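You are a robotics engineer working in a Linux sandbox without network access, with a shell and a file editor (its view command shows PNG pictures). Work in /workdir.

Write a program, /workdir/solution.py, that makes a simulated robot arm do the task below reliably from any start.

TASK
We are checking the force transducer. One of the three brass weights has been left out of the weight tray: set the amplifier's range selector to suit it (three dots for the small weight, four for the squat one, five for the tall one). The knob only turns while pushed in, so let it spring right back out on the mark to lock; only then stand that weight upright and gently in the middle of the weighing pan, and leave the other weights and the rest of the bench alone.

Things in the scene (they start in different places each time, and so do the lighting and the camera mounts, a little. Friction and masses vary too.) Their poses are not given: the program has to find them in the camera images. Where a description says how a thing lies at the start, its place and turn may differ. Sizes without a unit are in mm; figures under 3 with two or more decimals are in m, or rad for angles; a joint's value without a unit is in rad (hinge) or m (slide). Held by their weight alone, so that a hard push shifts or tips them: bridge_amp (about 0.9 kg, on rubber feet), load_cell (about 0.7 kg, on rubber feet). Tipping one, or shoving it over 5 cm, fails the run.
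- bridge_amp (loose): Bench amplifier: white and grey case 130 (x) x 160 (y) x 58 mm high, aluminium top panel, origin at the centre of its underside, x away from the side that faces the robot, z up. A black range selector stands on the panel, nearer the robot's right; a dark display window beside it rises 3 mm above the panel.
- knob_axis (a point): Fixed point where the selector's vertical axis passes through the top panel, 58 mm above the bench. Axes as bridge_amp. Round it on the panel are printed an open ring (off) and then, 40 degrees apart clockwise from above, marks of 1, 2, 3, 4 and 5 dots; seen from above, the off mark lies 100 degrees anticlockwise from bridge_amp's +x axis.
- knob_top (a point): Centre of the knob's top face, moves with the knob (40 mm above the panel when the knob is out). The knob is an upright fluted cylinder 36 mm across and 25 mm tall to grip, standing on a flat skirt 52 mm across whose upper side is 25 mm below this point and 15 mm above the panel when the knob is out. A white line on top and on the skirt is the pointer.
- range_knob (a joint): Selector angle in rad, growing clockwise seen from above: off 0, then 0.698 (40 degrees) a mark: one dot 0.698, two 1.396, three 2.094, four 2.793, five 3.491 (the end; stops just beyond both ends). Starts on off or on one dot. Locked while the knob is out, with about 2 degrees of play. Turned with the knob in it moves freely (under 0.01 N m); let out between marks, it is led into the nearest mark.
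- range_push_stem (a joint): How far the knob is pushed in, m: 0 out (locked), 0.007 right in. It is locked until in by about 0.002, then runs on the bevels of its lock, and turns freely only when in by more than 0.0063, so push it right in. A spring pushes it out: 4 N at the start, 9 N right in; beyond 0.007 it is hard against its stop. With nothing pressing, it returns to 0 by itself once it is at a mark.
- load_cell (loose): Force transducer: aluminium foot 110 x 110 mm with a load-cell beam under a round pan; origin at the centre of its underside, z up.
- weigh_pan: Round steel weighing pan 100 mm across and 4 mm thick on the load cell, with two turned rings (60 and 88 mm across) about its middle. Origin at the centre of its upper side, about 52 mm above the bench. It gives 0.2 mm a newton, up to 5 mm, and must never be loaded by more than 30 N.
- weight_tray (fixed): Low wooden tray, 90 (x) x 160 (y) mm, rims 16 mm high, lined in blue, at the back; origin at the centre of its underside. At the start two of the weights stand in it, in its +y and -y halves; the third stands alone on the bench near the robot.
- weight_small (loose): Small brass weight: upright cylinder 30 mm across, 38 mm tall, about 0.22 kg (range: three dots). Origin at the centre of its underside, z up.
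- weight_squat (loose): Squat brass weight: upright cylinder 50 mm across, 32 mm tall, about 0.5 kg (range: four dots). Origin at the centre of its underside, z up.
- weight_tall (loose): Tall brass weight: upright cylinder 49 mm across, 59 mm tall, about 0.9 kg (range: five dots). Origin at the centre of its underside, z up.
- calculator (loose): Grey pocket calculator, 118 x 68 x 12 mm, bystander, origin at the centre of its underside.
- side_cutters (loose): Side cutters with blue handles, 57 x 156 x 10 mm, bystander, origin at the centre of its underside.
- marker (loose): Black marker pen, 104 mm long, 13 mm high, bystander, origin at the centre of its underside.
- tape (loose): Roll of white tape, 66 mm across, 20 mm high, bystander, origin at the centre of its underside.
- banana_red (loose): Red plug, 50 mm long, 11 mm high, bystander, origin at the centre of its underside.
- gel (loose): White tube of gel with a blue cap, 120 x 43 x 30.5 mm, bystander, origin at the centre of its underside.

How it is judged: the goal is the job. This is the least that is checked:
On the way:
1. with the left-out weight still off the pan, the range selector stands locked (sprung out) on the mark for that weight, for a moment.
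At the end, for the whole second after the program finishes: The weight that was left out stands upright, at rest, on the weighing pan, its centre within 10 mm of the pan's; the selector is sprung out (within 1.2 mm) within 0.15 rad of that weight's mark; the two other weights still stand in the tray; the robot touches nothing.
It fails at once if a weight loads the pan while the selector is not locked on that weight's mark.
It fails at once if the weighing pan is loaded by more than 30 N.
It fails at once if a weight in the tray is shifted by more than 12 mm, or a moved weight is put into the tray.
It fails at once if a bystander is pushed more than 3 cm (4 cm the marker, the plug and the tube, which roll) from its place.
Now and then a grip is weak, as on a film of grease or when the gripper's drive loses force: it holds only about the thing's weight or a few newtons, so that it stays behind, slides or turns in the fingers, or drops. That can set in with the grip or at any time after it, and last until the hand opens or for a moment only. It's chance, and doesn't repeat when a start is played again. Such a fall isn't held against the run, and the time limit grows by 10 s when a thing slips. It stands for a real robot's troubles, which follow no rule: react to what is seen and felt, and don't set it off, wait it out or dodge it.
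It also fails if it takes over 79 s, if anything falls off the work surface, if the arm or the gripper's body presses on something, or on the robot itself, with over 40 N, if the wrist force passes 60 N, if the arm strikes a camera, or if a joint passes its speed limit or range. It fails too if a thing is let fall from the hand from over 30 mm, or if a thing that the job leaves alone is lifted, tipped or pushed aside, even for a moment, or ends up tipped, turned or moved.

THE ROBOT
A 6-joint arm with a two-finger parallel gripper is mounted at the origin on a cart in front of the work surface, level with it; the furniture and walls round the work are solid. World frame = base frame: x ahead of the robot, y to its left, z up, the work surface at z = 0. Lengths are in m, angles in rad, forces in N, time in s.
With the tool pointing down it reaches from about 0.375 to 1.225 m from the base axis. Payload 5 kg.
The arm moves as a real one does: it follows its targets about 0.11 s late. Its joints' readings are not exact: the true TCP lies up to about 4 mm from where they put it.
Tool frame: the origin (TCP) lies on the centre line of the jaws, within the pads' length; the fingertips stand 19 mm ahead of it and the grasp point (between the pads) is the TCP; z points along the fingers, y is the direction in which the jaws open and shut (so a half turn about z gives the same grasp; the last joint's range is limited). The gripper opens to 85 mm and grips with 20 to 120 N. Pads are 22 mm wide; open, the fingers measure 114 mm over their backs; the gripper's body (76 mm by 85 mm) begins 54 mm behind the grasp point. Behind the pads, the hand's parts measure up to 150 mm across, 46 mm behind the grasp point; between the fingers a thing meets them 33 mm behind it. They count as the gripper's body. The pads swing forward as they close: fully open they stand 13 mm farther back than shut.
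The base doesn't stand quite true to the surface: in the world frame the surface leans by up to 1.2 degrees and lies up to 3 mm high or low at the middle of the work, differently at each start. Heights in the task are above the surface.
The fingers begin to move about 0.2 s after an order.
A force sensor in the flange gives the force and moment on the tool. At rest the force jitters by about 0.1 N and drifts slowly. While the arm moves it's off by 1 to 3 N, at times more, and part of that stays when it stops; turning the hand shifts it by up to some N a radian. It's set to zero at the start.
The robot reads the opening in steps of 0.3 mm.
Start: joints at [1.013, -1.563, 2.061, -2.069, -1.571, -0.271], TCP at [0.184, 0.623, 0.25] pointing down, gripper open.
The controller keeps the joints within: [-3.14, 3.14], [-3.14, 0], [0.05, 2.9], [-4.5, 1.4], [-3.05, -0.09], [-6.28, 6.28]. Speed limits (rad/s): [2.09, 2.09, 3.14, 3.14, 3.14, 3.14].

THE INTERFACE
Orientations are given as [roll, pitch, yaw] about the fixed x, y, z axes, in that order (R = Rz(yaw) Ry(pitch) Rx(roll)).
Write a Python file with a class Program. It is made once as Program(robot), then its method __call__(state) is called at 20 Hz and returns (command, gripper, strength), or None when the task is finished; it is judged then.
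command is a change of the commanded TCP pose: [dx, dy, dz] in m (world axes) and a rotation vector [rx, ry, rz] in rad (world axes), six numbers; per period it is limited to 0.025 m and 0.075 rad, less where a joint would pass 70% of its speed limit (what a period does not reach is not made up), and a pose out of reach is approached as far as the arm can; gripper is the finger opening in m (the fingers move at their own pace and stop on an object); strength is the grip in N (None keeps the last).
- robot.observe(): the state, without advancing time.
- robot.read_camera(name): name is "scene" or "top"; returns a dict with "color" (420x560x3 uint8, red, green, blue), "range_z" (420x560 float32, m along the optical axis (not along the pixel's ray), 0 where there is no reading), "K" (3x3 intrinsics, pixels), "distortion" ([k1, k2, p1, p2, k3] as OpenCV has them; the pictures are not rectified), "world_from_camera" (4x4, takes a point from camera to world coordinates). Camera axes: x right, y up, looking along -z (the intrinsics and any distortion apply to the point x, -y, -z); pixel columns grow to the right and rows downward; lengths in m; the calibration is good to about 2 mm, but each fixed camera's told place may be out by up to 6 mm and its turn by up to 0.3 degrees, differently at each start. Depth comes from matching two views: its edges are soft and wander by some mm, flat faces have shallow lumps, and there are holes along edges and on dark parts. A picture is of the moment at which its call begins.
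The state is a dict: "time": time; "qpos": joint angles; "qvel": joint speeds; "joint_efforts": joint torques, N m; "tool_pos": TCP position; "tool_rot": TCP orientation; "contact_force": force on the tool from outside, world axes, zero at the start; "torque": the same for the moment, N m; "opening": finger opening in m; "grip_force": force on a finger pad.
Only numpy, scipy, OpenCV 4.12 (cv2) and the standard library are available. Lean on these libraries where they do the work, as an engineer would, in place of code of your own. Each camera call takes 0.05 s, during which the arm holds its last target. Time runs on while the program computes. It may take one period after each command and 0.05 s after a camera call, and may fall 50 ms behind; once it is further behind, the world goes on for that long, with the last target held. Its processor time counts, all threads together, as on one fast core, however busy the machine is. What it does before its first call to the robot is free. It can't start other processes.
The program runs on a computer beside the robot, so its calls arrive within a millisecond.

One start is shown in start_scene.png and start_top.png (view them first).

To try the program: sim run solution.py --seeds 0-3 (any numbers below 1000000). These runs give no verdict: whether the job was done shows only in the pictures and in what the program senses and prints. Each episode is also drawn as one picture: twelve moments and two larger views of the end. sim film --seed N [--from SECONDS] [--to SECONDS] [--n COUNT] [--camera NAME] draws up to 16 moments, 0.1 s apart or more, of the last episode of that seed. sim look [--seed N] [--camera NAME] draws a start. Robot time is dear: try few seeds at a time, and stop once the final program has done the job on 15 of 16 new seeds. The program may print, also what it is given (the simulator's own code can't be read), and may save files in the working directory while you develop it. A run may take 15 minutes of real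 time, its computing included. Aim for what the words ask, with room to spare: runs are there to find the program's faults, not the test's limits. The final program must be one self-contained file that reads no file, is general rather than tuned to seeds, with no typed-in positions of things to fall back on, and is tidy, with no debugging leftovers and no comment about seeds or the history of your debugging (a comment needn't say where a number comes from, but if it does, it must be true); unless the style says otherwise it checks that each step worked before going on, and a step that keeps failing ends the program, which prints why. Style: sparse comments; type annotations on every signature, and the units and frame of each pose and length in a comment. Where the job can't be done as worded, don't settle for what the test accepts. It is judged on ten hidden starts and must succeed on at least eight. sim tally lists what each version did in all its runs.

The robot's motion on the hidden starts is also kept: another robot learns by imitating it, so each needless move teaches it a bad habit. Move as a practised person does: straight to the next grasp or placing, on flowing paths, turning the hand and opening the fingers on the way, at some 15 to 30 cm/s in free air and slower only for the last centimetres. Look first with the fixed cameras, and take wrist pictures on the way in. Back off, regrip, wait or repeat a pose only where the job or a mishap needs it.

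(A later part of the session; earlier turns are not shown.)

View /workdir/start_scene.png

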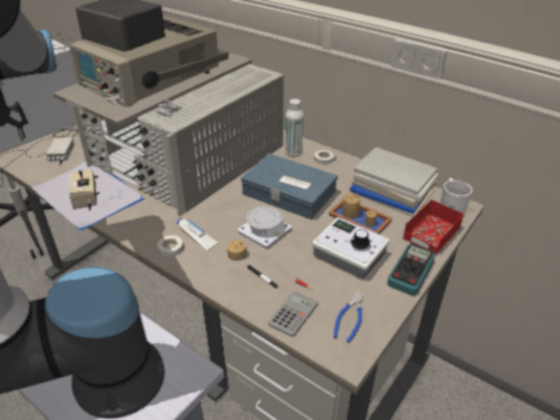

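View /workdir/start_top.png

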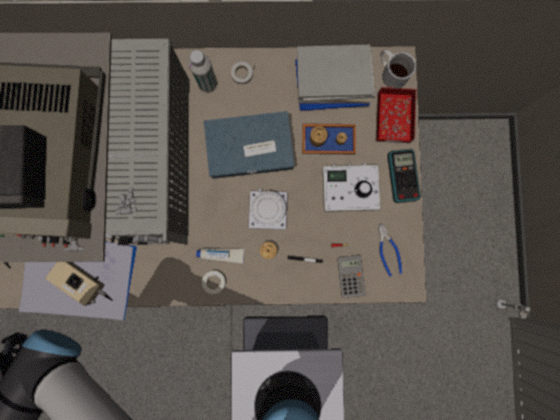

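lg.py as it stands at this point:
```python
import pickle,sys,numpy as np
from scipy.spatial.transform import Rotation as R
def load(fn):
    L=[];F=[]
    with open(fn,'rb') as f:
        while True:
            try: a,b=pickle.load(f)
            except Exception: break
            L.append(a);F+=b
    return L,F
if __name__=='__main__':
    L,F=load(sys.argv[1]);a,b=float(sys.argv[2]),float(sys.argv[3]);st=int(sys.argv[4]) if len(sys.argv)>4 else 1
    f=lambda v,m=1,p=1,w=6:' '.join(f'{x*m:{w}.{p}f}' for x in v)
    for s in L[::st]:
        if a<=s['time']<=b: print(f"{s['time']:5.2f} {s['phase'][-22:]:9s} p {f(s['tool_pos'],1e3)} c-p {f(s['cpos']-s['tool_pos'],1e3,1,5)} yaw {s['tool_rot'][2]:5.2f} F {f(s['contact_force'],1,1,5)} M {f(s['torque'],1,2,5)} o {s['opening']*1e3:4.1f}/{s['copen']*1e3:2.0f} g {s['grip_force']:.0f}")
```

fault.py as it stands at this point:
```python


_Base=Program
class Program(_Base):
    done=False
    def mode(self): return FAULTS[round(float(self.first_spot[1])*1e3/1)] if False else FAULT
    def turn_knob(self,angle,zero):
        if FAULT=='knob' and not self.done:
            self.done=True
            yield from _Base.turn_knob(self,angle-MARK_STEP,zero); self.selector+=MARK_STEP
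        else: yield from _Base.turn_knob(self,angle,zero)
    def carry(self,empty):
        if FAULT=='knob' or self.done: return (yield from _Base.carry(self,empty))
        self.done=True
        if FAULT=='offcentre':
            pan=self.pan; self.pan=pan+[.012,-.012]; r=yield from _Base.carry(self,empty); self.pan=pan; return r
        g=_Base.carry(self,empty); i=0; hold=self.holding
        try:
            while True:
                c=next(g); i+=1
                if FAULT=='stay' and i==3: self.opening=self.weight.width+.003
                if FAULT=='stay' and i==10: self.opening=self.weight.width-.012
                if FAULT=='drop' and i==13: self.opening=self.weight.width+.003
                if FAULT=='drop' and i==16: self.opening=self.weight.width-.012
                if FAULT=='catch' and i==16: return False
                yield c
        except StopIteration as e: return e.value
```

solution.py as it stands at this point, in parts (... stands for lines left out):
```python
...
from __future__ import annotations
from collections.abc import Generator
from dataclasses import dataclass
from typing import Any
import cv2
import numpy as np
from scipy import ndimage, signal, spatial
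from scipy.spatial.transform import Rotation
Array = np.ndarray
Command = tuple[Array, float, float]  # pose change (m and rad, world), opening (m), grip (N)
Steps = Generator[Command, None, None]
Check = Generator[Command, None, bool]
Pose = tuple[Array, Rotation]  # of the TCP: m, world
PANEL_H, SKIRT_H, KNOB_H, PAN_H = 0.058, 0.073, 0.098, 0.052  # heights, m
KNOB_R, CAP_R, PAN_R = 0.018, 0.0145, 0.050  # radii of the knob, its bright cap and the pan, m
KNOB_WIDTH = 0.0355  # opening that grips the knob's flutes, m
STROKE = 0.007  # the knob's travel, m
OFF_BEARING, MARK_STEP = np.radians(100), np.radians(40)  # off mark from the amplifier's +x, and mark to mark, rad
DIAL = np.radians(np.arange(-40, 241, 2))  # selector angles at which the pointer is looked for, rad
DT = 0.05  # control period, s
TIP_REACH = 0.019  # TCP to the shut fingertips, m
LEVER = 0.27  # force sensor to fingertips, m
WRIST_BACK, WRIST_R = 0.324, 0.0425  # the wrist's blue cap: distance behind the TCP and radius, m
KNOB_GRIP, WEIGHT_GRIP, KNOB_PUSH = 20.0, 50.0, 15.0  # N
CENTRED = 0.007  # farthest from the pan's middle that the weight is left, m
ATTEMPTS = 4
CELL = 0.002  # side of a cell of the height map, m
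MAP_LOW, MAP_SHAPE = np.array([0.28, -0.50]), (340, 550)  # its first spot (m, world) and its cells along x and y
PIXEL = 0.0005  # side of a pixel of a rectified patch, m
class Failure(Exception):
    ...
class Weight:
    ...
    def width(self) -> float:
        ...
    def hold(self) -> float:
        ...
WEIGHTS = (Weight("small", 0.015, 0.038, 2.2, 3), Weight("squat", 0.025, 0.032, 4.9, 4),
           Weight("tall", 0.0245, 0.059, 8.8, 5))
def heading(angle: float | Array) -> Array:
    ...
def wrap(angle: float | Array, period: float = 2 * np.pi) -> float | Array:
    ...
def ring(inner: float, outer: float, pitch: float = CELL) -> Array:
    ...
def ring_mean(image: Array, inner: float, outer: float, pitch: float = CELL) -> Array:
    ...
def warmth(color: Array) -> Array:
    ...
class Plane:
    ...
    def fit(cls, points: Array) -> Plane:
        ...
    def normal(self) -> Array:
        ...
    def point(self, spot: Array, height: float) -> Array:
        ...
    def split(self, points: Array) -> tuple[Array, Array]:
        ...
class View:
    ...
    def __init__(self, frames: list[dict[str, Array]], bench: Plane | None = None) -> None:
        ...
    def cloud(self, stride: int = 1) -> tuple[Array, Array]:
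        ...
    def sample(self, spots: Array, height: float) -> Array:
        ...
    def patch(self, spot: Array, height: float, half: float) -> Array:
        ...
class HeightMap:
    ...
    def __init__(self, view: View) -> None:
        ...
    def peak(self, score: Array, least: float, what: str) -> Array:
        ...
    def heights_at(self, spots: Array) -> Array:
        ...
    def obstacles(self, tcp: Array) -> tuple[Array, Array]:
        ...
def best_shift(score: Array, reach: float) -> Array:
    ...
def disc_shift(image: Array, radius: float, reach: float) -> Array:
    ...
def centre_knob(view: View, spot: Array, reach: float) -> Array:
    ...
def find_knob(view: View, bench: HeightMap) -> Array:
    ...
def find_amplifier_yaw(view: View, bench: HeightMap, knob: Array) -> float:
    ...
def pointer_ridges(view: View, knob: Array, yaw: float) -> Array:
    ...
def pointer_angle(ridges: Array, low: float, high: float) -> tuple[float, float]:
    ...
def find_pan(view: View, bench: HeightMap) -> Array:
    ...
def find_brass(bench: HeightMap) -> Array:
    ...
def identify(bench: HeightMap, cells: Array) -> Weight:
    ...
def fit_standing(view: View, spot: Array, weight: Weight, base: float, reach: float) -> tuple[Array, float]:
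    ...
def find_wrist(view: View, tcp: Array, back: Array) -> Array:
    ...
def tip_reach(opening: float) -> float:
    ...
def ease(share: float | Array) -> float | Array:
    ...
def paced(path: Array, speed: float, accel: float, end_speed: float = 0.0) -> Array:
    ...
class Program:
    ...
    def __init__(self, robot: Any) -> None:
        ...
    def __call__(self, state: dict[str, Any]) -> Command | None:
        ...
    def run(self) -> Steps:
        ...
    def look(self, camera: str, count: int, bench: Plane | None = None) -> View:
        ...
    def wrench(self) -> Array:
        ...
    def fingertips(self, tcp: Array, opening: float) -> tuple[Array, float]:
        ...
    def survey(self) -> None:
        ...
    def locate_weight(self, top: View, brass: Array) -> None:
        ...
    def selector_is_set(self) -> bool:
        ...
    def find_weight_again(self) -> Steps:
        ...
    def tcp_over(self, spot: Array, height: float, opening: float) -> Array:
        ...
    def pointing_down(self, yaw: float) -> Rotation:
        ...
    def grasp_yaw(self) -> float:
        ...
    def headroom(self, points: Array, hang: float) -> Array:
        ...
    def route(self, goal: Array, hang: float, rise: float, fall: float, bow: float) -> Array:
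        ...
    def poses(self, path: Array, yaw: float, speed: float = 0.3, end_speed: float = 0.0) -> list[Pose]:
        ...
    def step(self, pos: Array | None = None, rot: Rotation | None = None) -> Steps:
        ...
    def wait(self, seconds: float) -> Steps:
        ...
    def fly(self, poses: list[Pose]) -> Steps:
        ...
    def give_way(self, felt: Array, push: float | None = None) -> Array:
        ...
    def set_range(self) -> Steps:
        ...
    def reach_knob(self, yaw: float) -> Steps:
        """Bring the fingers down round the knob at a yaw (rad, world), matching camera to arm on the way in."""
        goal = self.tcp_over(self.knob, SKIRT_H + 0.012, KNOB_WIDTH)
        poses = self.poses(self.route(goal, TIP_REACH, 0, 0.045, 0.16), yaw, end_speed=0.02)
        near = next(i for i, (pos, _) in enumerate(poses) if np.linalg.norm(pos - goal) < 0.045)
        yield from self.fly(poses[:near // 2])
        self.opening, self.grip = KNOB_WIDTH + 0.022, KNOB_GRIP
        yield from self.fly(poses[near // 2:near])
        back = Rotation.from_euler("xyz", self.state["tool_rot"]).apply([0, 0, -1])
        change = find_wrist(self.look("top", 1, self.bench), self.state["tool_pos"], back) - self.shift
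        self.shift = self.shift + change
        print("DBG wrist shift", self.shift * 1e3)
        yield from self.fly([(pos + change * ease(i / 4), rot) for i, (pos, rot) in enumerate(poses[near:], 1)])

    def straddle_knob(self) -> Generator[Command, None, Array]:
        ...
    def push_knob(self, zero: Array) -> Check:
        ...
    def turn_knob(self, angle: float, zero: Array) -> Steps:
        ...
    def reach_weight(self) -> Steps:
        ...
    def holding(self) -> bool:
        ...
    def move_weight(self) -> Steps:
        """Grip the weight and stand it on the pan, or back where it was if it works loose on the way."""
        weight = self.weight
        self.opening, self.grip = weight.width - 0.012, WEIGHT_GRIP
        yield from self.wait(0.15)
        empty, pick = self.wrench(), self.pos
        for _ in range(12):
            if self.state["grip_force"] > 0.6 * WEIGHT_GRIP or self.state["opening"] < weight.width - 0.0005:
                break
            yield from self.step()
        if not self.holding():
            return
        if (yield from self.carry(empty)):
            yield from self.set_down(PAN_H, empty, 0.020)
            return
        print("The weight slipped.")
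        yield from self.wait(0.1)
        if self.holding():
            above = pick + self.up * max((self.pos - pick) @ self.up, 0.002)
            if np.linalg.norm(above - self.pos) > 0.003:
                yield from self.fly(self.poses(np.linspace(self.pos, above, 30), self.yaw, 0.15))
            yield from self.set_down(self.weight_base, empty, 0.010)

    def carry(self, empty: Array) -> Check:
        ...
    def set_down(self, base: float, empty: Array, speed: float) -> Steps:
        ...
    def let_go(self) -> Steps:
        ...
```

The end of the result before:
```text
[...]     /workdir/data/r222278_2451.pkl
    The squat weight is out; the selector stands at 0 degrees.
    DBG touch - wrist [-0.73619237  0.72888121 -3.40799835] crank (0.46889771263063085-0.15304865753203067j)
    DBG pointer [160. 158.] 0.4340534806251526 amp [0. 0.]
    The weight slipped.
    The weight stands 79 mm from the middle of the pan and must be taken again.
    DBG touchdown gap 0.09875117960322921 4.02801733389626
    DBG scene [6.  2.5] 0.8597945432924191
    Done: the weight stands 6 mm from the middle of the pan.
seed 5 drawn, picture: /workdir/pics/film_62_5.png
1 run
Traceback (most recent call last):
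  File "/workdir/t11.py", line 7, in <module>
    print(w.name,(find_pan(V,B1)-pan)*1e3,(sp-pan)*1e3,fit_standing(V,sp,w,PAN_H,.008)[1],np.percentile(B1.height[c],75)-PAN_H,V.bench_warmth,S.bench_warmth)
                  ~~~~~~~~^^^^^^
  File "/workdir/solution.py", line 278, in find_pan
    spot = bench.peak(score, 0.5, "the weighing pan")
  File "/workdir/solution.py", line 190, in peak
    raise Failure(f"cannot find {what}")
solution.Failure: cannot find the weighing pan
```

```bash
cd /workdir; python3 lg.py data/r222169_2425.pkl 4.2 11.5 2|cut -c1-160; cat > t13.py <<'E'
from lg import *
from solution import *
import itertools
np.set_printoptions(precision=1,suppress=True)
for fn in sys.argv[1:]:
    L,F=load(fn);T=View([f[2] for f in F[:4]]);B=HeightMap(T);print(fn,'knob',find_knob(T,B)*1e3,'pan',find_pan(T,B)*1e3,'w',B.spots[find_brass(B)].mean(0)*1e3,np.degrees(T.bench.slope),np.degrees(View([F[4][2]]).bench.slope))
    for (t,n),g in itertools.groupby(F[5:],key=lambda f:(f[0],f[1])):
        if n!='top': continue
        s=min(L,key=lambda s:abs(s['time']-t));V=View([list(g)[-1][2]],T.bench);ax=-R.from_euler('xyz',s['tool_rot']).as_matrix()[:,2]
        print(round(t,2),s['tool_pos']*1e3,find_wrist(V,s['cpos'] if t>6 else s['tool_pos'],ax)*1e3)
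E
python3 t13.py data/r222169_2425.pkl data/r222278_2451.pkl $(grep -o '/workdir/data/r.*pkl' out.txt)
```

View /workdir/pics/film_61_0.png

```text
 4.20 et_range/straddle_knob p  544.5 -167.0  101.7 c-p   0.1  -0.0  -2.4 yaw  2.18 F  -8.7  -2.4   0.6 M -0.08  0.30 -0.01 o 57.4/43 g 0
 4.30 et_range/straddle_knob p  544.5 -167.1  100.1 c-p   0.0   0.0  -2.3 yaw  2.18 F  -8.7  -2.4   0.4 M -0.08  0.30 -0.00 o 49.8/40 g 0
 4.40 et_range/straddle_knob p  544.6 -167.0   98.6 c-p   0.0   0.0  -2.3 yaw  2.18 F  -9.6  -2.1   0.3 M -0.09  0.31 -0.01 o 44.6/38 g 0
 4.50 et_range/straddle_knob p  544.9 -167.0   97.3 c-p   1.3   1.1  -2.5 yaw  2.18 F  -4.4   1.1   4.3 M  0.92 -0.94 -0.02 o 41.3/38 g 3
 4.60 et_range/straddle_knob p  545.7 -166.6   96.0 c-p   1.2   1.3  -2.7 yaw  2.18 F  -7.2  -1.4   2.3 M  0.14 -0.10 -0.01 o 39.2/38 g 1
 4.70 set_range/push_knob p  546.6 -165.6   94.2 c-p   0.4   0.4  -2.7 yaw  2.18 F  -9.4  -2.3   0.4 M -0.07  0.30 -0.01 o 37.5/38 g 0
 4.80 set_range/push_knob p  546.9 -165.3   92.5 c-p   0.1   0.1  -2.8 yaw  2.18 F  -9.1  -2.4  -0.1 M -0.08  0.31 -0.01 o 37.5/38 g 0
 4.90 set_range/push_knob p  547.0 -165.3   90.8 c-p  -0.1   0.1  -2.9 yaw  2.18 F -10.9  -1.8   4.3 M  0.08  0.96 -0.00 o 37.5/38 g 2
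 5.00 set_range/push_knob p  547.0 -165.3   89.1 c-p  -0.2   0.1  -2.9 yaw  2.18 F -11.3  -1.7   5.6 M  0.13  1.02  0.00 o 37.5/37 g 3
 5.10 set_range/push_knob p  547.0 -165.3   87.4 c-p  -0.3   0.2  -1.9 yaw  2.18 F -11.3  -1.6   6.1 M  0.15  0.90  0.01 o 37.5/36 g 3
 5.20 set_range/push_knob p  546.9 -165.3   86.2 c-p  -0.4   0.2  -1.5 yaw  2.18 F -10.9  -2.0   7.0 M  0.13  0.80 -0.00 o 37.5/34 g 4
 5.30 set_range/push_knob p  546.8 -165.4   85.5 c-p  -0.4   0.3  -1.4 yaw  2.18 F -11.9  -4.2   7.8 M -0.64  1.27  0.00 o 36.4/33 g 4
 5.40 set_range/push_knob p  546.9 -165.4   84.9 c-p  -0.5   0.3  -1.5 yaw  2.18 F  -9.8  -1.6   8.1 M  0.03  0.48 -0.01 o 35.4/32 g 17
 5.50 set_range/push_knob p  547.0 -165.5   84.5 c-p  -0.7   0.4  -0.3 yaw  2.18 F -13.8   0.5  20.0 M  0.87  1.70  0.01 o 35.4/31 g 23
 5.60 set_range/push_knob p  546.9 -165.4   84.7 c-p  -0.7   0.4  -0.5 yaw  2.18 F  -9.8  -1.7  10.1 M  0.27  0.51 -0.00 o 35.4/30 g 21
 5.70 ge/turn_knob/turn_knob p  546.8 -165.4   84.7 c-p  -0.6   0.4  -0.7 yaw  2.18 F  -8.4  -1.9   8.5 M  0.00  0.09 -0.01 o 35.4/30 g 20
 5.80 ge/turn_knob/turn_knob p  546.8 -165.4   84.7 c-p  -0.6   0.4  -0.8 yaw  2.17 F  -8.6  -2.1   9.6 M -0.05  0.31  0.00 o 35.4/30 g 21
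 5.90 ge/turn_knob/turn_knob p  546.8 -165.4   84.6 c-p  -0.6   0.4  -0.8 yaw  2.15 F -10.9  -2.6  13.8 M -0.00  1.04  0.02 o 35.4/30 g 22
 6.00 ge/turn_knob/turn_knob p  546.7 -165.5   84.6 c-p  -0.7   0.4  -0.7 yaw  2.10 F -12.1  -1.6  16.6 M -0.16  1.80  0.04 o 35.4/30 g 22
 6.10 ge/turn_knob/turn_knob p  546.5 -165.6   84.5 c-p  -1.0   0.3  -0.7 yaw  2.02 F -13.9  -1.8  17.3 M -0.40  2.32  0.04 o 35.4/30 g 22
 6.20 ge/turn_knob/turn_knob p  546.2 -165.8   84.5 c-p  -1.4   0.2  -0.7 yaw  1.93 F -12.8  -1.9  16.8 M -0.30  2.12  0.05 o 35.4/30 g 22
 6.30 ge/turn_knob/turn_knob p  545.6 -165.9   84.6 c-p  -1.7   0.3  -0.7 yaw  1.81 F  -9.5  -1.4  14.2 M -0.01  1.19  0.03 o 35.4/30 g 22
 6.40 ge/turn_knob/turn_knob p  545.0 -166.1   84.6 c-p  -1.9   0.4  -0.8 yaw  1.68 F  -3.3   0.7  10.3 M  0.25 -0.08  0.01 o 35.4/30 g 21
 6.50 ge/turn_knob/turn_knob p  544.4 -166.1   84.6 c-p  -1.9   0.5  -1.0 yaw  1.55 F   0.3   1.5   8.9 M  0.43 -1.05 -0.01 o 35.4/30 g 21
 6.60 ge/turn_knob/turn_knob p  543.8 -166.1   84.6 c-p  -1.8   0.7  -1.0 yaw  1.42 F   3.5   1.4   9.9 M  0.58 -1.37 -0.01 o 35.4/30 g 21
 6.70 ge/turn_knob/turn_knob p  543.3 -166.0   84.5 c-p  -1.7   0.8  -1.1 yaw  1.29 F   6.4   2.2  12.9 M  0.70 -1.22 -0.01 o 35.4/30 g 21
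 6.80 ge/turn_knob/turn_knob p  542.9 -165.8   84.5 c-p  -1.6   0.9  -1.1 yaw  1.16 F   4.1   1.6  14.1 M  0.70 -0.80 -0.01 o 35.4/30 g 22
 6.90 ge/turn_knob/turn_knob p  542.5 -165.5   84.5 c-p  -1.4   1.0  -1.0 yaw  1.04 F   3.7   0.8  17.6 M  0.61 -0.43 -0.01 o 35.4/30 g 22
 7.00 ge/turn_knob/turn_knob p  542.3 -165.3   84.5 c-p  -1.2   0.9  -1.0 yaw  0.94 F   4.3   0.7  16.4 M  0.52 -0.19 -0.01 o 35.4/30 g 23
 7.10 ge/turn_knob/turn_knob p  542.1 -165.0   84.5 c-p  -1.0   0.9  -1.0 yaw  0.87 F   4.4  -0.4  16.7 M  0.26  0.04 -0.02 o 35.4/30 g 23
 7.20 ge/turn_knob/turn_knob p  542.0 -164.9   84.5 c-p  -0.9   0.8  -1.0 yaw  0.82 F   3.8  -1.8  15.9 M  0.00  0.22 -0.03 o 35.4/30 g 23
 7.30 ge/turn_knob/turn_knob p  542.0 -164.8   84.5 c-p  -0.8   0.7  -1.0 yaw  0.80 F   3.8  -3.0  15.6 M -0.19  0.38 -0.02 o 35.4/30 g 23
 7.40 set_range/wait p  541.9 -164.7   84.5 c-p  -0.8   0.7  -1.0 yaw  0.79 F   3.3  -3.5  16.3 M -0.27  0.52 -0.02 o 35.4/44 g 23
 7.50 set_range p  541.9 -164.7   84.5 c-p   0.0   0.0   0.0 yaw  0.78 F   3.2  -3.9  16.2 M -0.29  0.56 -0.02 o 35.4/44 g 23
 7.60 set_range p  542.2 -164.9   84.8 c-p  -0.3   0.2   2.5 yaw  0.78 F   8.9  -5.8   6.8 M -1.00 -1.22 -0.06 o 41.3/44 g 4
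 7.70 set_range p  542.6 -165.3   86.7 c-p  -0.7   0.5   3.4 yaw  0.78 F   7.8  -5.0   5.2 M -0.86 -0.97 -0.05 o 43.5/44 g 3
 7.80 reach_weight/fly p  542.6 -165.3   89.2 c-p  -0.7   0.5   4.0 yaw  0.78 F   8.4  -4.5   3.8 M -0.84 -1.00 -0.06 o 43.5/44 g 2
 7.90 reach_weight/fly p  542.2 -165.1   91.8 c-p  -0.3   0.1   7.2 yaw  0.78 F   4.6  -1.4  -0.5 M -0.06 -0.15 -0.03 o 43.5/44 g 0
 8.00 reach_weight/fly p  541.8 -164.8   95.8 c-p   0.1  -0.3  16.6 yaw  0.78 F   4.1  -2.2  -1.4 M -0.08 -0.16 -0.03 o 43.5/52 g 0
 8.10 reach_weight/fly p  541.7 -164.9  105.4 c-p   0.1  -0.4  20.1 yaw  0.78 F   4.9  -1.6  -0.5 M -0.08 -0.17 -0.03 o 43.5/52 g 0
 8.20 reach_weight/fly p  541.9 -165.2  118.5 c-p  -0.2   0.2  13.7 yaw  0.78 F   3.9  -1.7   0.5 M -0.08 -0.17 -0.03 o 43.5/52 g 0
 8.30 reach_weight/fly p  542.0 -165.2  128.2 c-p  -2.3   6.3   7.0 yaw  0.78 F   5.5  -2.9   0.3 M -0.14 -0.19 -0.04 o 52.0/52 g 0
 8.40 reach_weight/fly p  540.9 -162.0  133.4 c-p  -5.6  16.3   3.2 yaw  0.78 F   4.9  -3.8   0.7 M -0.23 -0.20 -0.03 o 52.0/52 g 0
 8.50 reach_weight/fly p  537.7 -152.4  135.8 c-p  -8.9  26.4   0.4 yaw  0.78 F   5.3  -3.2   0.1 M -0.23 -0.21 -0.03 o 52.0/52 g 0
 8.60 reach_weight/fly p  532.4 -136.2  136.4 c-p -12.1  36.0  -2.4 yaw  0.78 F   5.6  -4.6  -0.4 M -0.25 -0.22 -0.03 o 52.0/52 g 0
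 8.70 reach_weight/fly p  525.1 -113.7  135.3 c-p -13.9  41.2  -4.7 yaw  0.78 F   5.0  -4.5   0.8 M -0.18 -0.19 -0.03 o 52.0/52 g 0
 8.80 reach_weight/fly p  516.4  -87.2  132.5 c-p -14.3  42.2  -6.3 yaw  0.78 F   5.8  -2.3  -0.5 M -0.10 -0.17 -0.03 o 52.0/52 g 0
 8.90 reach_weight/fly p  507.4  -59.8  128.5 c-p -14.3  42.2  -7.7 yaw  0.78 F   4.8  -3.9  -0.4 M -0.11 -0.16 -0.03 o 52.0/52 g 0
 9.00 reach_weight/fly p  498.4  -32.3  123.7 c-p -14.2  41.9  -9.1 yaw  0.78 F   4.4  -3.9   1.4 M -0.10 -0.15 -0.03 o 52.0/52 g 0
 9.10 reach_weight/fly p  489.5   -5.0  117.9 c-p -14.1  41.6 -10.8 yaw  0.78 F   3.8  -2.9   0.2 M -0.09 -0.16 -0.03 o 52.0/52 g 0
 9.20 reach_weight/fly p  480.6   22.1  111.1 c-p -13.7  40.4 -12.9 yaw  0.78 F   5.1  -3.8  -0.5 M -0.09 -0.16 -0.03 o 52.0/52 g 0
 9.30 reach_weight/fly p  471.9   48.5  103.0 c-p -11.6  34.0 -14.2 yaw  0.78 F   4.2  -2.6  -0.6 M -0.02 -0.14 -0.03 o 52.0/52 g 0
 9.40 reach_weight/fly p  464.3   71.4   93.8 c-p  -8.1  23.8 -14.5 yaw  0.78 F   3.1  -1.9   1.7 M  0.04 -0.10 -0.03 o 52.0/52 g 0
 9.50 reach_weight/fly p  458.7   87.8   84.4 c-p  -3.9  11.8 -13.9 yaw  0.78 F   3.5  -1.1   0.4 M  0.09 -0.11 -0.03 o 52.0/52 g 0
 9.60 reach_weight/fly p  455.8   96.6   75.2 c-p  -1.0   3.2 -17.1 yaw  0.78 F   5.6  -2.2   2.0 M  0.05 -0.10 -0.03 o 52.0/52 g 0
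 9.70 reach_weight/fly p  455.1   99.2   64.7 c-p  -0.2   0.8 -22.4 yaw  0.78 F   4.8  -1.8   1.0 M -0.05 -0.14 -0.03 o 52.0/52 g 0
 9.80 reach_weight/fly p  455.1   99.8   50.6 c-p  -0.2   0.3 -18.2 yaw  0.78 F   4.7  -1.7   0.4 M -0.07 -0.16 -0.04 o 52.0/52 g 0
 9.90 reach_weight/fly p  454.9  100.0   38.1 c-p  -0.0   0.1  -9.2 yaw  0.78 F   3.8  -1.5  -1.0 M -0.08 -0.17 -0.03 o 52.0/52 g 0
10.10 move_weight/wait p  454.7  100.2   29.2 c-p   0.2  -0.0  -0.4 yaw  0.78 F   4.7  -2.0   0.3 M -0.07 -0.15 -0.03 o 52.0/18 g 0
10.20 move_weight p  454.8  100.2   28.9 c-p   0.1  -0.0  -0.0 yaw  0.78 F   4.7  -2.0   0.5 M -0.07 -0.16 -0.03 o 52.0/18 g 0
10.30 move_weight p  454.9  100.2   28.9 c-p   0.0  -0.0   0.0 yaw  0.78 F   4.9  -2.1   0.5 M -0.08 -0.18 -0.03 o 46.2/18 g 0
10.40 move_weight p  454.9  100.2   28.9 c-p   0.0  -0.0  -0.0 yaw  0.78 F   4.7  -1.9   0.3 M -0.07 -0.16 -0.04 o 31.3/18 g 0
10.50 move_weight p  455.1  100.2   29.1 c-p  -0.2  -0.0   3.5 yaw  0.78 F   5.8  -1.8   0.8 M -0.06 -0.37 -0.04 o 28.8/18 g 49
10.60 move_weight p  454.6  100.2   30.9 c-p   0.2  -0.2  11.6 yaw  0.78 F   5.3  -2.2  -2.5 M -0.08 -0.15 -0.03 o 28.8/18 g 49
10.70 move_weight p  454.5  100.1   37.4 c-p   0.3  -0.3  21.4 yaw  0.78 F   5.8  -2.5  -2.7 M -0.07 -0.15 -0.03 o 28.8/18 g 49
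10.80 move_weight p  454.5   99.9   50.1 c-p   0.2  -0.3  21.3 yaw  0.78 F   3.5  -3.5  -2.7 M -0.08 -0.16 -0.03 o 28.8/18 g 49
10.90 move_weight p  454.8   99.7   64.3 c-p   1.5  -1.1  14.4 yaw  0.78 F   5.6  -2.6  -1.8 M -0.08 -0.16 -0.03 o 28.8/18 g 49
11.00 move_weight p  455.6   99.2   74.3 c-p   9.6  -5.5  11.1 yaw  0.78 F   4.2  -1.7  -2.9 M -0.01 -0.02 -0.03 o 28.8/18 g 49
11.10 move_weight p  460.7   96.2   81.5 c-p  20.2 -11.2   9.7 yaw  0.78 F   3.1  -2.5  -2.8 M  0.03  0.06 -0.02 o 28.8/18 g 49
11.20 move_weight/wait p  472.6   89.6   87.8 c-p  26.9 -14.9   7.6 yaw  0.78 F   2.2  -0.2  -2.9 M  0.01 -0.00 -0.03 o 28.8/18 g 49
11.30 move_weight/fly p  486.2   82.2   92.4 c-p  12.4  -7.0   3.0 yaw  0.78 F   6.0  -3.8  -0.8 M -0.25 -0.51 -0.03 o 28.8/18 g 49
11.40 move_weight/fly p  489.2   80.4   93.4 c-p   4.4  -2.5   2.0 yaw  0.78 F   4.8  -2.4  -1.8 M -0.15 -0.27 -0.02 o 28.8/18 g 49
11.50 move_weight/fly p  486.7   81.8   93.4 c-p  -3.4   1.9   2.0 yaw  0.78 F   5.5  -2.7  -3.7 M -0.15 -0.31 -0.03 o 28.8/18 g 49
data/r222169_2425.pkl knob [ 548.5 -164.5] pan [565.   38.5] w [459.2  97.6] [-0.   0.6] [0.3 0.9]
3.6 [ 546.1 -161.1  166.5] [-4.  -1.5  1.3]
9.95 [454.7 100.1  34.1] [-2.5 -3.  -2.5]
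21.0 [ 370.1 -107.7  145. ] [12.  -3.5  2.2]
28.15 [ 370.2 -107.8  145. ] [13.5 -5.   2.7]
34.55 [ 370.3 -107.8  145. ] [13.5 -5.5  3. ]
40.9 [ 370.3 -107.8  145. ] [11.5 -4.5  2.7]
data/r222278_2451.pkl knob [ 546.5 -150.5] pan [551.5 137. ] w [449.5  45.3] [-0.1  0.9] [0.2 0.9]
3.61 [ 544.2 -147.7  170.2] [ 3.   1.  -2.9]
11.31 [452.2  46.6  27.9] [ 2.   1.1 -5. ]
15.16 [ 388.4 -106.4  138.3] [ 3.5  2.  -2.8]
/workdir/data/r221738_2147.pkl knob [ 547.5 -175. ] pan [587.5 108.5] w [440.9  53.2] [0.6 1. ] [1.  0.8]
3.78 [ 543.1 -172.   161.4] [ 4.4 -4.6  4.3]
11.28 [444.6  47.5  41.3] [ 7.5 -8.5 -0.3]
17.23 [ 384.2 -128.1  138.2] [ 7.9 -6.6  4.6]
/workdir/data/r221738_2148.pkl knob [ 543.5 -235. ] pan [546.5  68. ] w [417.1   0.8] [-1.  -0.5] [-0.4 -0.1]
4.03 [ 544.  -228.3  168.8] [2.  4.  1.6]
11.57 [421.8   5.6  42.9] [ 3.5  1.5 -0.9]
17.38 [ 374.5 -153.   145.6] [4.5 3.  1.2]
/workdir/data/r221737_2150.pkl knob [ 519.  -201.5] pan [566.  123.5] w [488.6  19.8] [-0.3 -0.2] [ 0.1 -0.2]
3.82 [ 517.5 -195.2  166.8] [ 7.  -0.5 -0.2]
10.22 [495.5  17.7  29.1] [ 7.5 -3.5 -3.7]
16.02 [ 381.3 -145.8  145.3] [10.  -2.5 -0.3]
/workdir/data/r221737_2152.pkl knob [ 600.5 -202.5] pan [549.  148.5] w [445.5  20.7] [0.8 0.5] [1.1 0.8]
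3.92 [ 595.3 -198.4  167.3] [-6.5  3.5  0.4]
11.38 [440.7  24.8  40.7] [-3.   2.  -2.5]
17.48 [ 373.3 -123.2  139.1] [-2.  3.  1.]
/workdir/data/r221793_2180.pkl knob [ 573.5 -184.5] pan [541.   60.5] w [433.2  42.3] [0.8 0.2] [0.8 0.3]
3.84 [ 568.5 -179.4  173.9] [ 0.5 -4.  -2.5]
11.39 [433.   37.4  42.1] [ 2.6 -6.5 -6.1]
17.04 [ 379.5 -126.9  141.3] [ 3.  -4.5 -2.6]
/workdir/data/r221795_2183.pkl knob [ 520.5 -208.5] pan [575.5  41.5] w [438.8  48.3] [-0.1 -1.2] [ 0.4 -1.1]
3.83 [ 518.3 -199.2  171.8] [2.  1.6 2.9]
11.48 [439.2  49.3  40.3] [ 2.5 -0.5 -0.9]
17.28 [ 373.2 -144.6  145.1] [4.5 0.5 1.8]
/workdir/data/r221797_2191.pkl knob [ 577.5 -183. ] pan [566.  34.] w [436.1  30.8] [ 0.8 -0.7] [ 1.3 -0.7]
3.83 [ 572.2 -175.3  158.7] [2.8 8.1 8.6]
11.12 [438.9  38.4  24.7] [5.4 6.1 4.7]
16.57 [ 383.  -111.7  138.2] [6.3 6.6 8.3]
/workdir/data/r221802_2199.pkl knob [ 535.5 -198. ] pan [605.  65.] w [486.7  61.6] [1.3 0.5] [1.4 0.5]
3.83 [ 529.3 -193.7  166.7] [-6.5  3.  -0.3]
10.97 [480.4  62.5  31. ] [-4.9 -1.5 -5.5]
16.79 [ 365.6 -139.   141.4] [-4.   1.   0.4]
```

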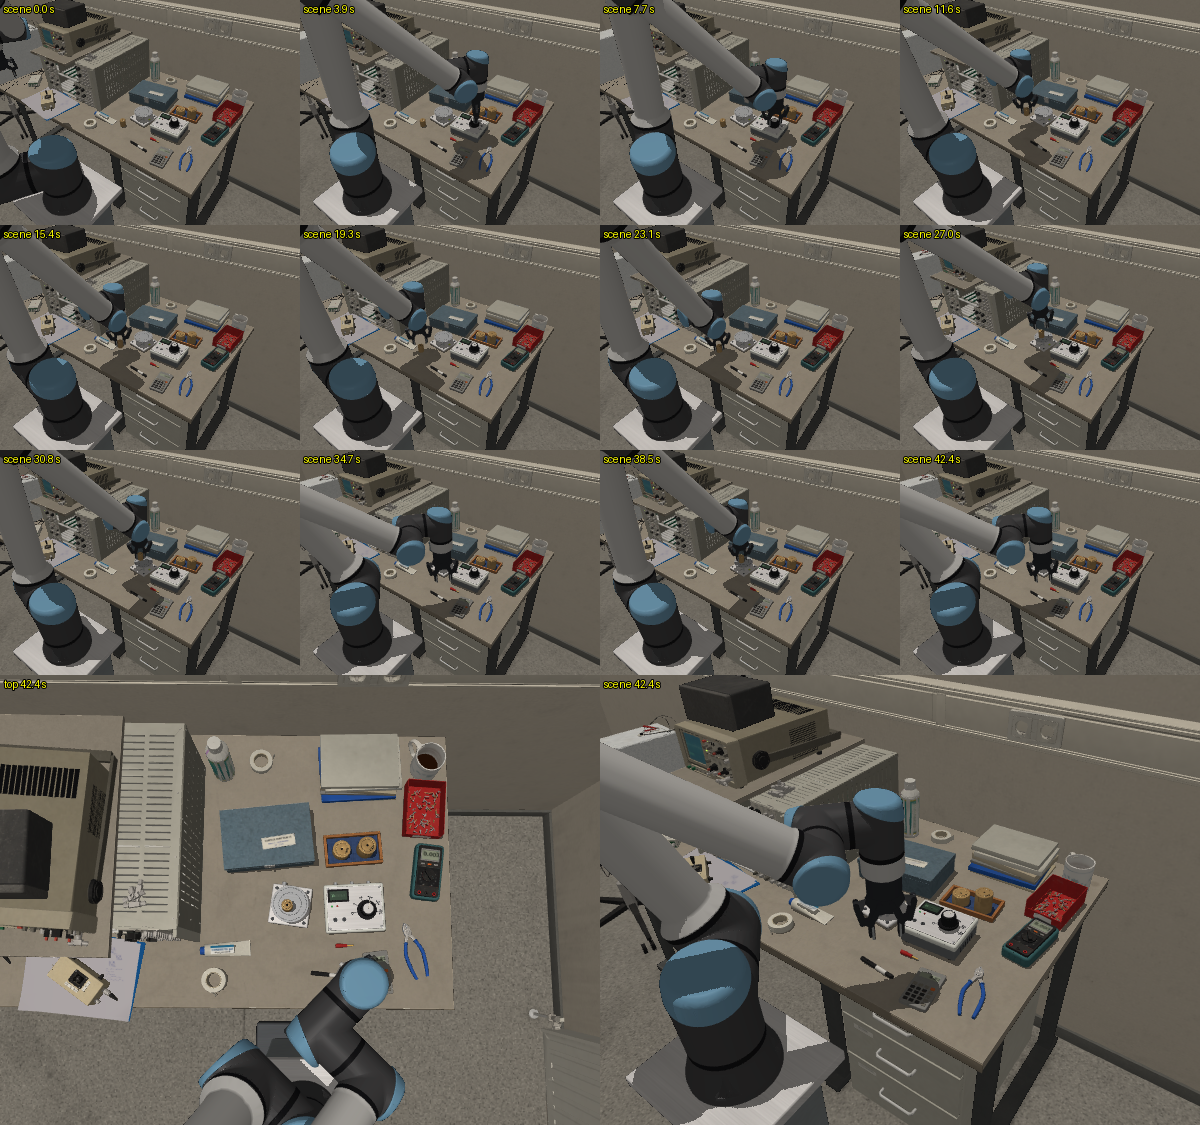

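```bash
cd /workdir; python3 lg.py data/r222169_2425.pkl 11.5 30 10|cut -c1-150; python3 - <<'E'
from lg import *
from solution import *
L,F=load('data/r222169_2425.pkl');T=View([f[2] for f in F[:4]]);B=HeightMap(T);w=WEIGHTS[0]
w0=fit_standing(T,B.spots[find_brass(B)].mean(0),w,0,.008);print(w0)
V=View([f[2] for f in F if 20.9<f[0]<21.1],T.bench);print(fit_standing(V,w0[0],w,0,.015))
print([(s['time'],s['qpos'].round(2)) for s in L if 20.9<s['time']<21.02])
S0=View([F[4][2]]);S=View([f[2] for f in F if f[1]=='scene'][1:3],S0.bench)
print(fit_standing(S0,w0[0],w,0,.025),fit_standing(S,w0[0],w,0,.025))
cv2.imwrite('t.png',np.hstack([v.patch(w0[0],.019,.08)[::-1,::-1,::-1] for v in (T,V,S0,S)]).clip(0,255).astype('u1'))
E
```

View /workdir/t.png

```text
11.90 move_weight/set_down p  449.2  102.3   93.6 c-p   5.5  -3.0   1.5 yaw  0.78 F   5.1  -2.3  -2.2 M -0.02 -0.06 -0.04 o 28.8/18 g 49
12.40 move_weight/set_down p  445.2  104.5   89.7 c-p   9.5  -5.2   0.5 yaw  0.78 F   4.2  -1.8  -1.8 M -0.08 -0.14 -0.03 o 28.8/18 g 49
12.90 move_weight/set_down p  445.3  104.6   84.7 c-p   9.5  -5.2   0.4 yaw  0.78 F   4.8  -1.8  -1.6 M -0.07 -0.16 -0.03 o 28.8/18 g 49
13.40 move_weight/set_down p  445.3  104.7   79.7 c-p   9.5  -5.2   0.5 yaw  0.78 F   4.4  -2.2  -1.7 M -0.07 -0.13 -0.03 o 28.8/18 g 49
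13.90 move_weight/set_down p  445.3  104.7   74.7 c-p   9.5  -5.2   0.4 yaw  0.78 F   4.3  -2.1  -1.4 M -0.06 -0.15 -0.03 o 28.8/18 g 49
14.40 move_weight/set_down p  445.3  104.8   69.7 c-p   9.5  -5.2   0.4 yaw  0.78 F   5.0  -2.5  -2.0 M -0.08 -0.15 -0.03 o 28.8/18 g 49
14.90 move_weight/set_down p  445.3  104.9   64.7 c-p   9.5  -5.2   0.4 yaw  0.78 F   4.3  -2.5  -1.8 M -0.08 -0.16 -0.03 o 28.8/18 g 49
15.40 move_weight/set_down p  445.3  104.9   59.7 c-p   9.5  -5.2   0.4 yaw  0.78 F   4.5  -2.3  -1.6 M -0.08 -0.14 -0.03 o 28.8/18 g 49
15.90 move_weight/set_down p  445.3  105.0   54.7 c-p   9.5  -5.2   0.4 yaw  0.78 F   4.8  -1.9  -1.9 M -0.07 -0.15 -0.03 o 28.8/18 g 49
16.40 move_weight/set_down p  445.3  105.1   49.7 c-p   9.5  -5.2   0.4 yaw  0.78 F   3.9  -2.4  -1.6 M -0.08 -0.14 -0.03 o 28.8/18 g 49
16.90 move_weight/set_down p  445.3  105.1   44.7 c-p   9.5  -5.2   0.4 yaw  0.78 F   5.3  -1.9  -1.7 M -0.08 -0.16 -0.04 o 28.8/18 g 49
17.40 move_weight/set_down p  445.3  105.2   39.7 c-p   9.5  -5.2   0.4 yaw  0.78 F   4.2  -2.4  -1.7 M -0.08 -0.16 -0.02 o 28.8/18 g 49
17.90 move_weight/set_down p  445.3  105.3   34.7 c-p   9.5  -5.2   0.4 yaw  0.78 F   4.5  -1.6  -1.9 M -0.08 -0.15 -0.03 o 28.8/18 g 49
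18.40 move_weight/set_down p  445.4  105.3   30.3 c-p   9.5  -5.2   0.7 yaw  0.78 F   5.0  -2.2  -1.7 M -0.09 -0.15 -0.03 o 28.8/18 g 49
18.90 let_go/fly p  445.6  105.3   28.8 c-p   9.3  -5.2   5.2 yaw  0.78 F   4.7  -2.3  -0.2 M -0.08 -0.15 -0.03 o 41.9/52 g 0
19.40 let_go/wait p  445.8  104.7   75.1 c-p   9.0  -5.2   6.9 yaw  0.78 F   4.5  -2.8  -0.6 M -0.09 -0.16 -0.03 o 52.0/52 g 0
20.00 find_weight_again/fly p  436.4   78.9   92.9 c-p  -2.4 -37.9  13.2 yaw  0.78 F   5.7  -0.4  -1.1 M  0.08 -0.20 -0.03 o 52.0/52 g 0
20.50 find_weight_again/fly p  392.7  -45.4  131.1 c-p  -3.7 -40.4  11.0 yaw  0.78 F   3.5  -2.8  -0.3 M -0.12 -0.14 -0.03 o 52.0/52 g 0
21.00 reach_weight/fly p  370.1 -107.7  145.0 c-p   9.6  -4.0   1.8 yaw  0.78 F   4.3  -2.0   0.0 M -0.08 -0.15 -0.04 o 52.0/52 g 0
21.65 reach_weight/fly p  386.8  -55.1  139.2 c-p  21.7  36.7  -7.0 yaw  0.78 F   4.0  -1.2   0.7 M -0.18 -0.13 -0.03 o 52.0/52 g 0
22.15 reach_weight/fly p  427.7   77.7   97.7 c-p  17.0  21.4 -15.9 yaw  0.78 F   4.8  -1.2  -0.9 M  0.05 -0.20 -0.03 o 52.0/52 g 0
22.65 reach_weight/fly p  437.1  110.3   36.6 c-p   9.3  -5.0  -7.7 yaw  0.78 F   3.8  -2.3  -0.2 M -0.08 -0.16 -0.03 o 52.0/52 g 0
23.15 ove_weight/carry/carry p  437.4  110.5   27.4 c-p   9.1  -5.2   5.3 yaw  0.78 F   5.5  -1.6   2.0 M  0.02 -0.32 -0.04 o 28.8/18 g 49
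23.65 ove_weight/carry/carry p  437.4  109.8   70.2 c-p  15.7  -8.9  10.0 yaw  0.78 F   3.4  -2.3  -2.3 M -0.03 -0.06 -0.04 o 28.8/18 g 49
24.15 ove_weight/carry/carry p  500.7   74.4   92.6 c-p  37.5 -20.9   5.9 yaw  0.78 F   3.7  -1.3  -1.3 M -0.07 -0.14 -0.03 o 28.8/18 g 49
24.65 move_weight/set_down p  551.5   46.1   93.5 c-p   9.7  -5.2  -1.4 yaw  0.78 F   3.8  -1.8  -1.6 M -0.08 -0.15 -0.03 o 28.8/18 g 49
25.15 move_weight/set_down p  551.7   46.2   83.3 c-p   9.5  -5.2   0.1 yaw  0.78 F   4.6  -2.4  -2.1 M -0.07 -0.15 -0.04 o 28.8/18 g 49
25.65 move_weight/set_down p  551.7   46.3   78.6 c-p   9.5  -5.2   1.7 yaw  0.78 F   4.3  -2.1   0.9 M -0.02 -0.01 -0.03 o 28.8/18 g 49
26.15 let_go/fly p  551.7   46.2   82.3 c-p   9.5  -5.4  16.5 yaw  0.78 F   5.0  -2.9  -1.4 M -0.08 -0.15 -0.03 o 52.0/52 g 0
26.65 find_weight_again/fly p  552.0   45.5  130.7 c-p   8.0  -6.1   2.6 yaw  0.78 F   4.7  -2.1  -0.1 M -0.10 -0.15 -0.03 o 52.0/52 g 0
27.25 find_weight_again/fly p  510.7   10.4  133.8 c-p -23.8 -32.8   4.7 yaw  0.78 F   5.6  -2.5  -1.5 M  0.00 -0.25 -0.04 o 52.0/52 g 0
27.75 find_weight_again/fly p  402.9  -80.7  144.4 c-p -13.6 -24.0   3.4 yaw  0.78 F   3.8  -2.5   1.2 M -0.15 -0.08 -0.04 o 52.0/52 g 0
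28.40 reach_weight/fly p  370.5 -107.6  144.9 c-p  14.5  -0.5   1.9 yaw  0.78 F   4.4  -2.2   0.3 M -0.10 -0.13 -0.03 o 52.0/52 g 0
28.90 reach_weight/fly p  430.6  -53.7  146.3 c-p  42.6  25.6   1.5 yaw  0.78 F   4.1  -3.2   0.1 M -0.10 -0.13 -0.03 o 52.0/52 g 0
29.40 reach_weight/fly p  530.7   37.3  135.4 c-p  22.5   7.3  -9.3 yaw  0.78 F   4.1  -2.1   1.4 M  0.02 -0.27 -0.03 o 52.0/52 g 0
29.90 move_weight/wait p  544.6   51.2   83.5 c-p   9.6  -5.1  -3.3 yaw  0.78 F   5.0  -1.5  -1.5 M -0.07 -0.14 -0.04 o 52.0/18 g 0
(array([0.45874444, 0.0971    ]), 0.8984749556790562)
(array([0.45024444, 0.1021    ]), 0.8987861575255799)
[(20.95, array([-0.76, -1.98,  2.59, -2.17, -1.56, -1.54])), (21.0, array([-0.76, -1.98,  2.59, -2.17, -1.56, -1.54]))]
(array([0.45474444, 0.0961    ]), 0.8319600424630729) (array([0.44574444, 0.1006    ]), 0.7980890080190188)
```

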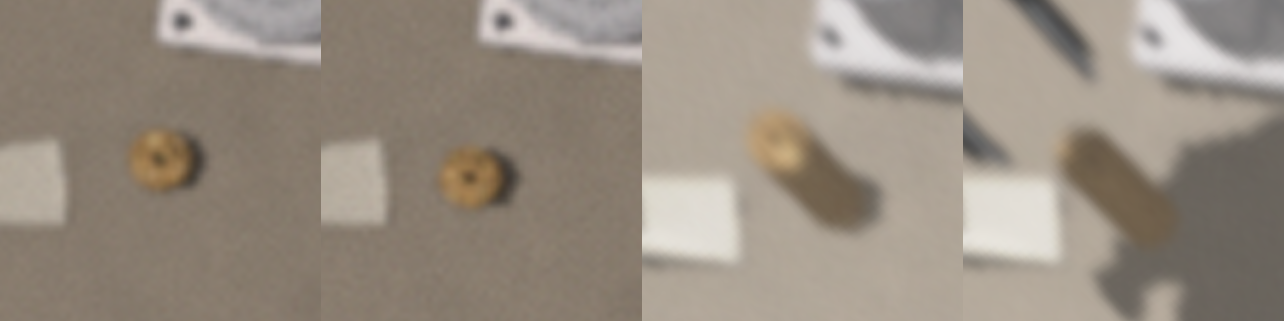

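```bash
cd /workdir; python3 - <<'E'
s=open('solution.py').read()
def rep(a,b):
    global s
    assert a in s,a
    s=s.replace(a,b)
rep('''            above = pick + self.up * max((self.pos - pick) @ self.up, 0.002)
            if np.linalg.norm(above - self.pos) > 0.003:
                yield from self.fly(self.poses(np.linspace(self.pos, above, 30), self.yaw, 0.15))
''','''            lifted = (self.pos - pick) @ self.up
            above, low = (pick + self.up * lift for lift in (lifted, min(lifted, weight.height - weight.hold)))
            if np.linalg.norm(low - self.pos) > 0.003:
                path = np.vstack([np.linspace(self.pos, above, 20), np.linspace(above, low, 20)])
                yield from self.fly(self.poses(path, self.yaw, 0.15, 0.01))
''')
open('solution.py','w').write(s)
f=open('fault.py').read()
f=f.replace("                if FAULT=='catch' and i==16: return False\n                yield c\n","                yield c\n                if FAULT=='catch' and i==16: return False\n")
open('fault.py','w').write(f)
from lg import *
from solution import *
L,F=load('data/r222278_2451.pkl');T=View([f[2] for f in F[:4]]);B=HeightMap(T);w=WEIGHTS[1];pan=find_pan(T,B)
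V=View([f[2] for f in F if 15<f[0]<15.3],T.bench);B1=HeightMap(V);c=find_brass(B1);print(np.percentile(B1.height[c],75),fit_standing(V,B1.spots[c].mean(0),w,0,.008),pan,find_pan(V,B1))
S=View([f[2] for f in F[-2:]],View([F[4][2]]).bench)
cv2.imwrite('t.png',np.hstack([v.patch(pan,h,.13)[::-1,::-1,::-1] for v,h in ((T,.03),(V,.03),(S,.052))]).clip(0,255).astype('u1'))
E
for fs in catch:0; do f=${fs%:*}; (cat solution.py; echo "FAULT='$f'"; cat fault.py logger.py) > dbg_$f.py; sim run dbg_$f.py --seeds ${fs#*:} | grep -v -e printed -e 'wrist shift'; done;  python3 lg.py data/r221975_2359.pkl 11.4 14 2|cut -c1-150
```

View /workdir/t.png

```text
0.0411904 (array([0.49756947, 0.07808415]), 0.9098447670810302) [0.5515 0.137 ] [0.551  0.1365]
seed 0: ran (22.61 s, 0.06 s of it while the program computed)
  peaks (forces smoothed over 0.04 s; joint_speed as a share of its limit): {'wrist_N': 21.57, 'joint_speed': 0.41}
    /workdir/data/r222416_2567.pkl
    The small weight is out; the selector stands at 40 degrees.
    DBG touch - wrist [0.1226254  4.87639416 0.60574555] crank (-4.036423550825621+0.07999985016411083j)
    DBG pointer [120. 122.] 0.3643515706062317 amp [-0.5  0. ]
    The weight slipped.
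    DBG touchdown gap 0.1095716253987104 18.354100723012387
    DBG scene [ 0. -1.] 0.8091925228079629
    The weight stands 121 mm from the middle of the pan and must be taken again.
    DBG touchdown gap 0.16707891804532138 3.4259715126942933
    DBG scene [0.  0.5] 0.7839896513123065
    Done: the weight stands 0 mm from the middle of the pan.
seed 0 drawn, picture: /workdir/pics/film_63_0.png
1 run
11.47 move_weight p  447.8   23.2   22.0 c-p   0.1  -0.0  -0.0 yaw -2.41 F  -4.1   2.5   0.7 M -0.04 -0.01  0.02 o 72.1/38 g 0
11.57 move_weight p  447.9   23.2   22.0 c-p  -0.0  -0.0  -0.0 yaw -2.41 F  -3.6   2.7   0.5 M -0.04 -0.01  0.02 o 66.1/38 g 0
11.68 move_weight p  447.9   23.2   22.0 c-p   0.0  -0.0   0.0 yaw -2.41 F  -8.5   9.7   5.4 M  1.74  1.22  0.04 o 51.7/38 g 3
11.78 move_weight p  448.2   23.1   22.3 c-p  -0.4   0.1   3.3 yaw -2.41 F  -1.9   3.0   1.5 M -0.06 -0.42  0.00 o 48.1/38 g 51
11.88 move_weight p  447.5   23.3   23.9 c-p   0.2  -0.3  11.8 yaw -2.41 F  -3.2   3.1  -5.7 M -0.02  0.01  0.01 o 48.1/53 g 52
11.97 move_weight p  447.3   23.2   30.3 c-p   0.3  -0.5  20.8 yaw -2.41 F  -2.9   3.7  -6.0 M -0.04 -0.00  0.01 o 48.1/53 g 52
12.07 move_weight p  447.3   23.0   42.7 c-p   0.3  -0.5  18.9 yaw -2.41 F  -3.3   3.8  -5.7 M -0.04 -0.02  0.01 o 48.1/53 g 52
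12.18 move_weight p  447.7   22.6   55.6 c-p   1.7   0.4  11.5 yaw -2.41 F  -3.1   3.7  -0.4 M -0.05 -0.03  0.01 o 53.0/38 g 0
12.28 move_weight p  448.6   22.8   63.8 c-p  10.4   3.1   8.5 yaw -2.41 F  -4.2   1.9   0.2 M -0.08  0.10  0.02 o 53.0/38 g 0
12.38 move_weight p  454.3   24.6   69.3 c-p  21.2   6.4   8.2 yaw -2.41 F  -5.2   3.2  -0.6 M -0.09  0.14  0.03 o 53.0/38 g 0
12.47 move_weight/wait p  467.0   28.4   74.6 c-p  18.5   5.7   5.5 yaw -2.41 F  -5.1   1.6  -0.1 M -0.08  0.10  0.02 o 47.1/38 g 0
12.57 let_go/wait p  481.3   32.4   79.1 c-p   4.3   1.7   1.0 yaw -2.41 F  -1.3   3.5  -0.0 M  0.01 -0.30  0.02 o 38.1/72 g 0
12.68 let_go/wait p  485.0   33.8   80.1 c-p   0.5   0.4   0.0 yaw -2.41 F  -3.8   3.0   0.3 M -0.01 -0.07  0.02 o 38.1/72 g 0
12.78 let_go/wait p  485.5   34.1   80.1 c-p   0.1   0.0   0.0 yaw -2.41 F  -3.9   3.2  -0.1 M -0.04 -0.02  0.02 o 38.1/72 g 0
12.88 let_go/wait p  485.6   34.1   80.1 c-p   0.0  -0.0   0.0 yaw -2.41 F  -4.2   2.8   0.0 M -0.04 -0.02  0.03 o 51.1/72 g 0
12.97 find_weight_again/fly p  485.6   34.1   80.1 c-p  -1.3  -1.8   2.3 yaw -2.41 F  -4.5   2.9   0.1 M -0.03 -0.02  0.02 o 65.8/72 g 0
13.07 find_weight_again/fly p  484.9   33.2   81.3 c-p  -5.6  -8.2   5.4 yaw -2.41 F  -3.0   3.4  -0.1 M  0.05 -0.07  0.02 o 72.1/72 g 0
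13.18 find_weight_again/fly p  481.7   28.5   84.5 c-p -11.2 -16.3   7.9 yaw -2.41 F  -2.8   4.1  -0.6 M  0.08 -0.09  0.01 o 72.1/72 g 0
13.28 find_weight_again/fly p  474.9   18.6   89.4 c-p -16.9 -24.4  10.1 yaw -2.41 F  -2.4   6.2  -0.1 M  0.07 -0.09  0.00 o 72.1/72 g 0
13.38 find_weight_again/fly p  464.6    3.3   95.9 c-p -22.0 -31.7  11.9 yaw -2.41 F  -1.7   4.2  -1.6 M  0.08 -0.09  0.02 o 72.1/72 g 0
13.47 find_weight_again/fly p  450.8  -16.9  103.5 c-p -24.2 -34.5  12.1 yaw -2.41 F  -2.0   3.8  -0.3 M  0.01 -0.05  0.01 o 72.1/72 g 0
13.57 find_weight_again/fly p  435.4  -39.4  111.5 c-p -24.8 -35.2  11.6 yaw -2.41 F  -3.8   3.1  -1.2 M -0.02 -0.02  0.00 o 72.1/72 g 0
13.68 find_weight_again/fly p  419.7  -62.5  119.2 c-p -23.5 -33.1  10.3 yaw -2.41 F  -2.9   2.8  -0.4 M -0.06 -0.01  0.01 o 72.1/72 g 0
13.78 find_weight_again/fly p  404.4  -84.5  126.2 c-p -19.1 -26.9   7.9 yaw -2.41 F  -3.2   3.2   0.8 M -0.12  0.04  0.00 o 72.1/72 g 0
13.88 find_weight_again/fly p  391.8 -102.7  131.6 c-p -13.8 -19.3   5.0 yaw -2.41 F  -4.3   2.8  -0.9 M -0.15  0.05  0.01 o 72.1/72 g 0
13.97 find_weight_again/fly p  382.5 -116.0  135.2 c-p  -8.2 -11.3   2.2 yaw -2.41 F  -4.0   3.1   0.7 M -0.15  0.06  0.01 o 72.1/72 g 0
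```

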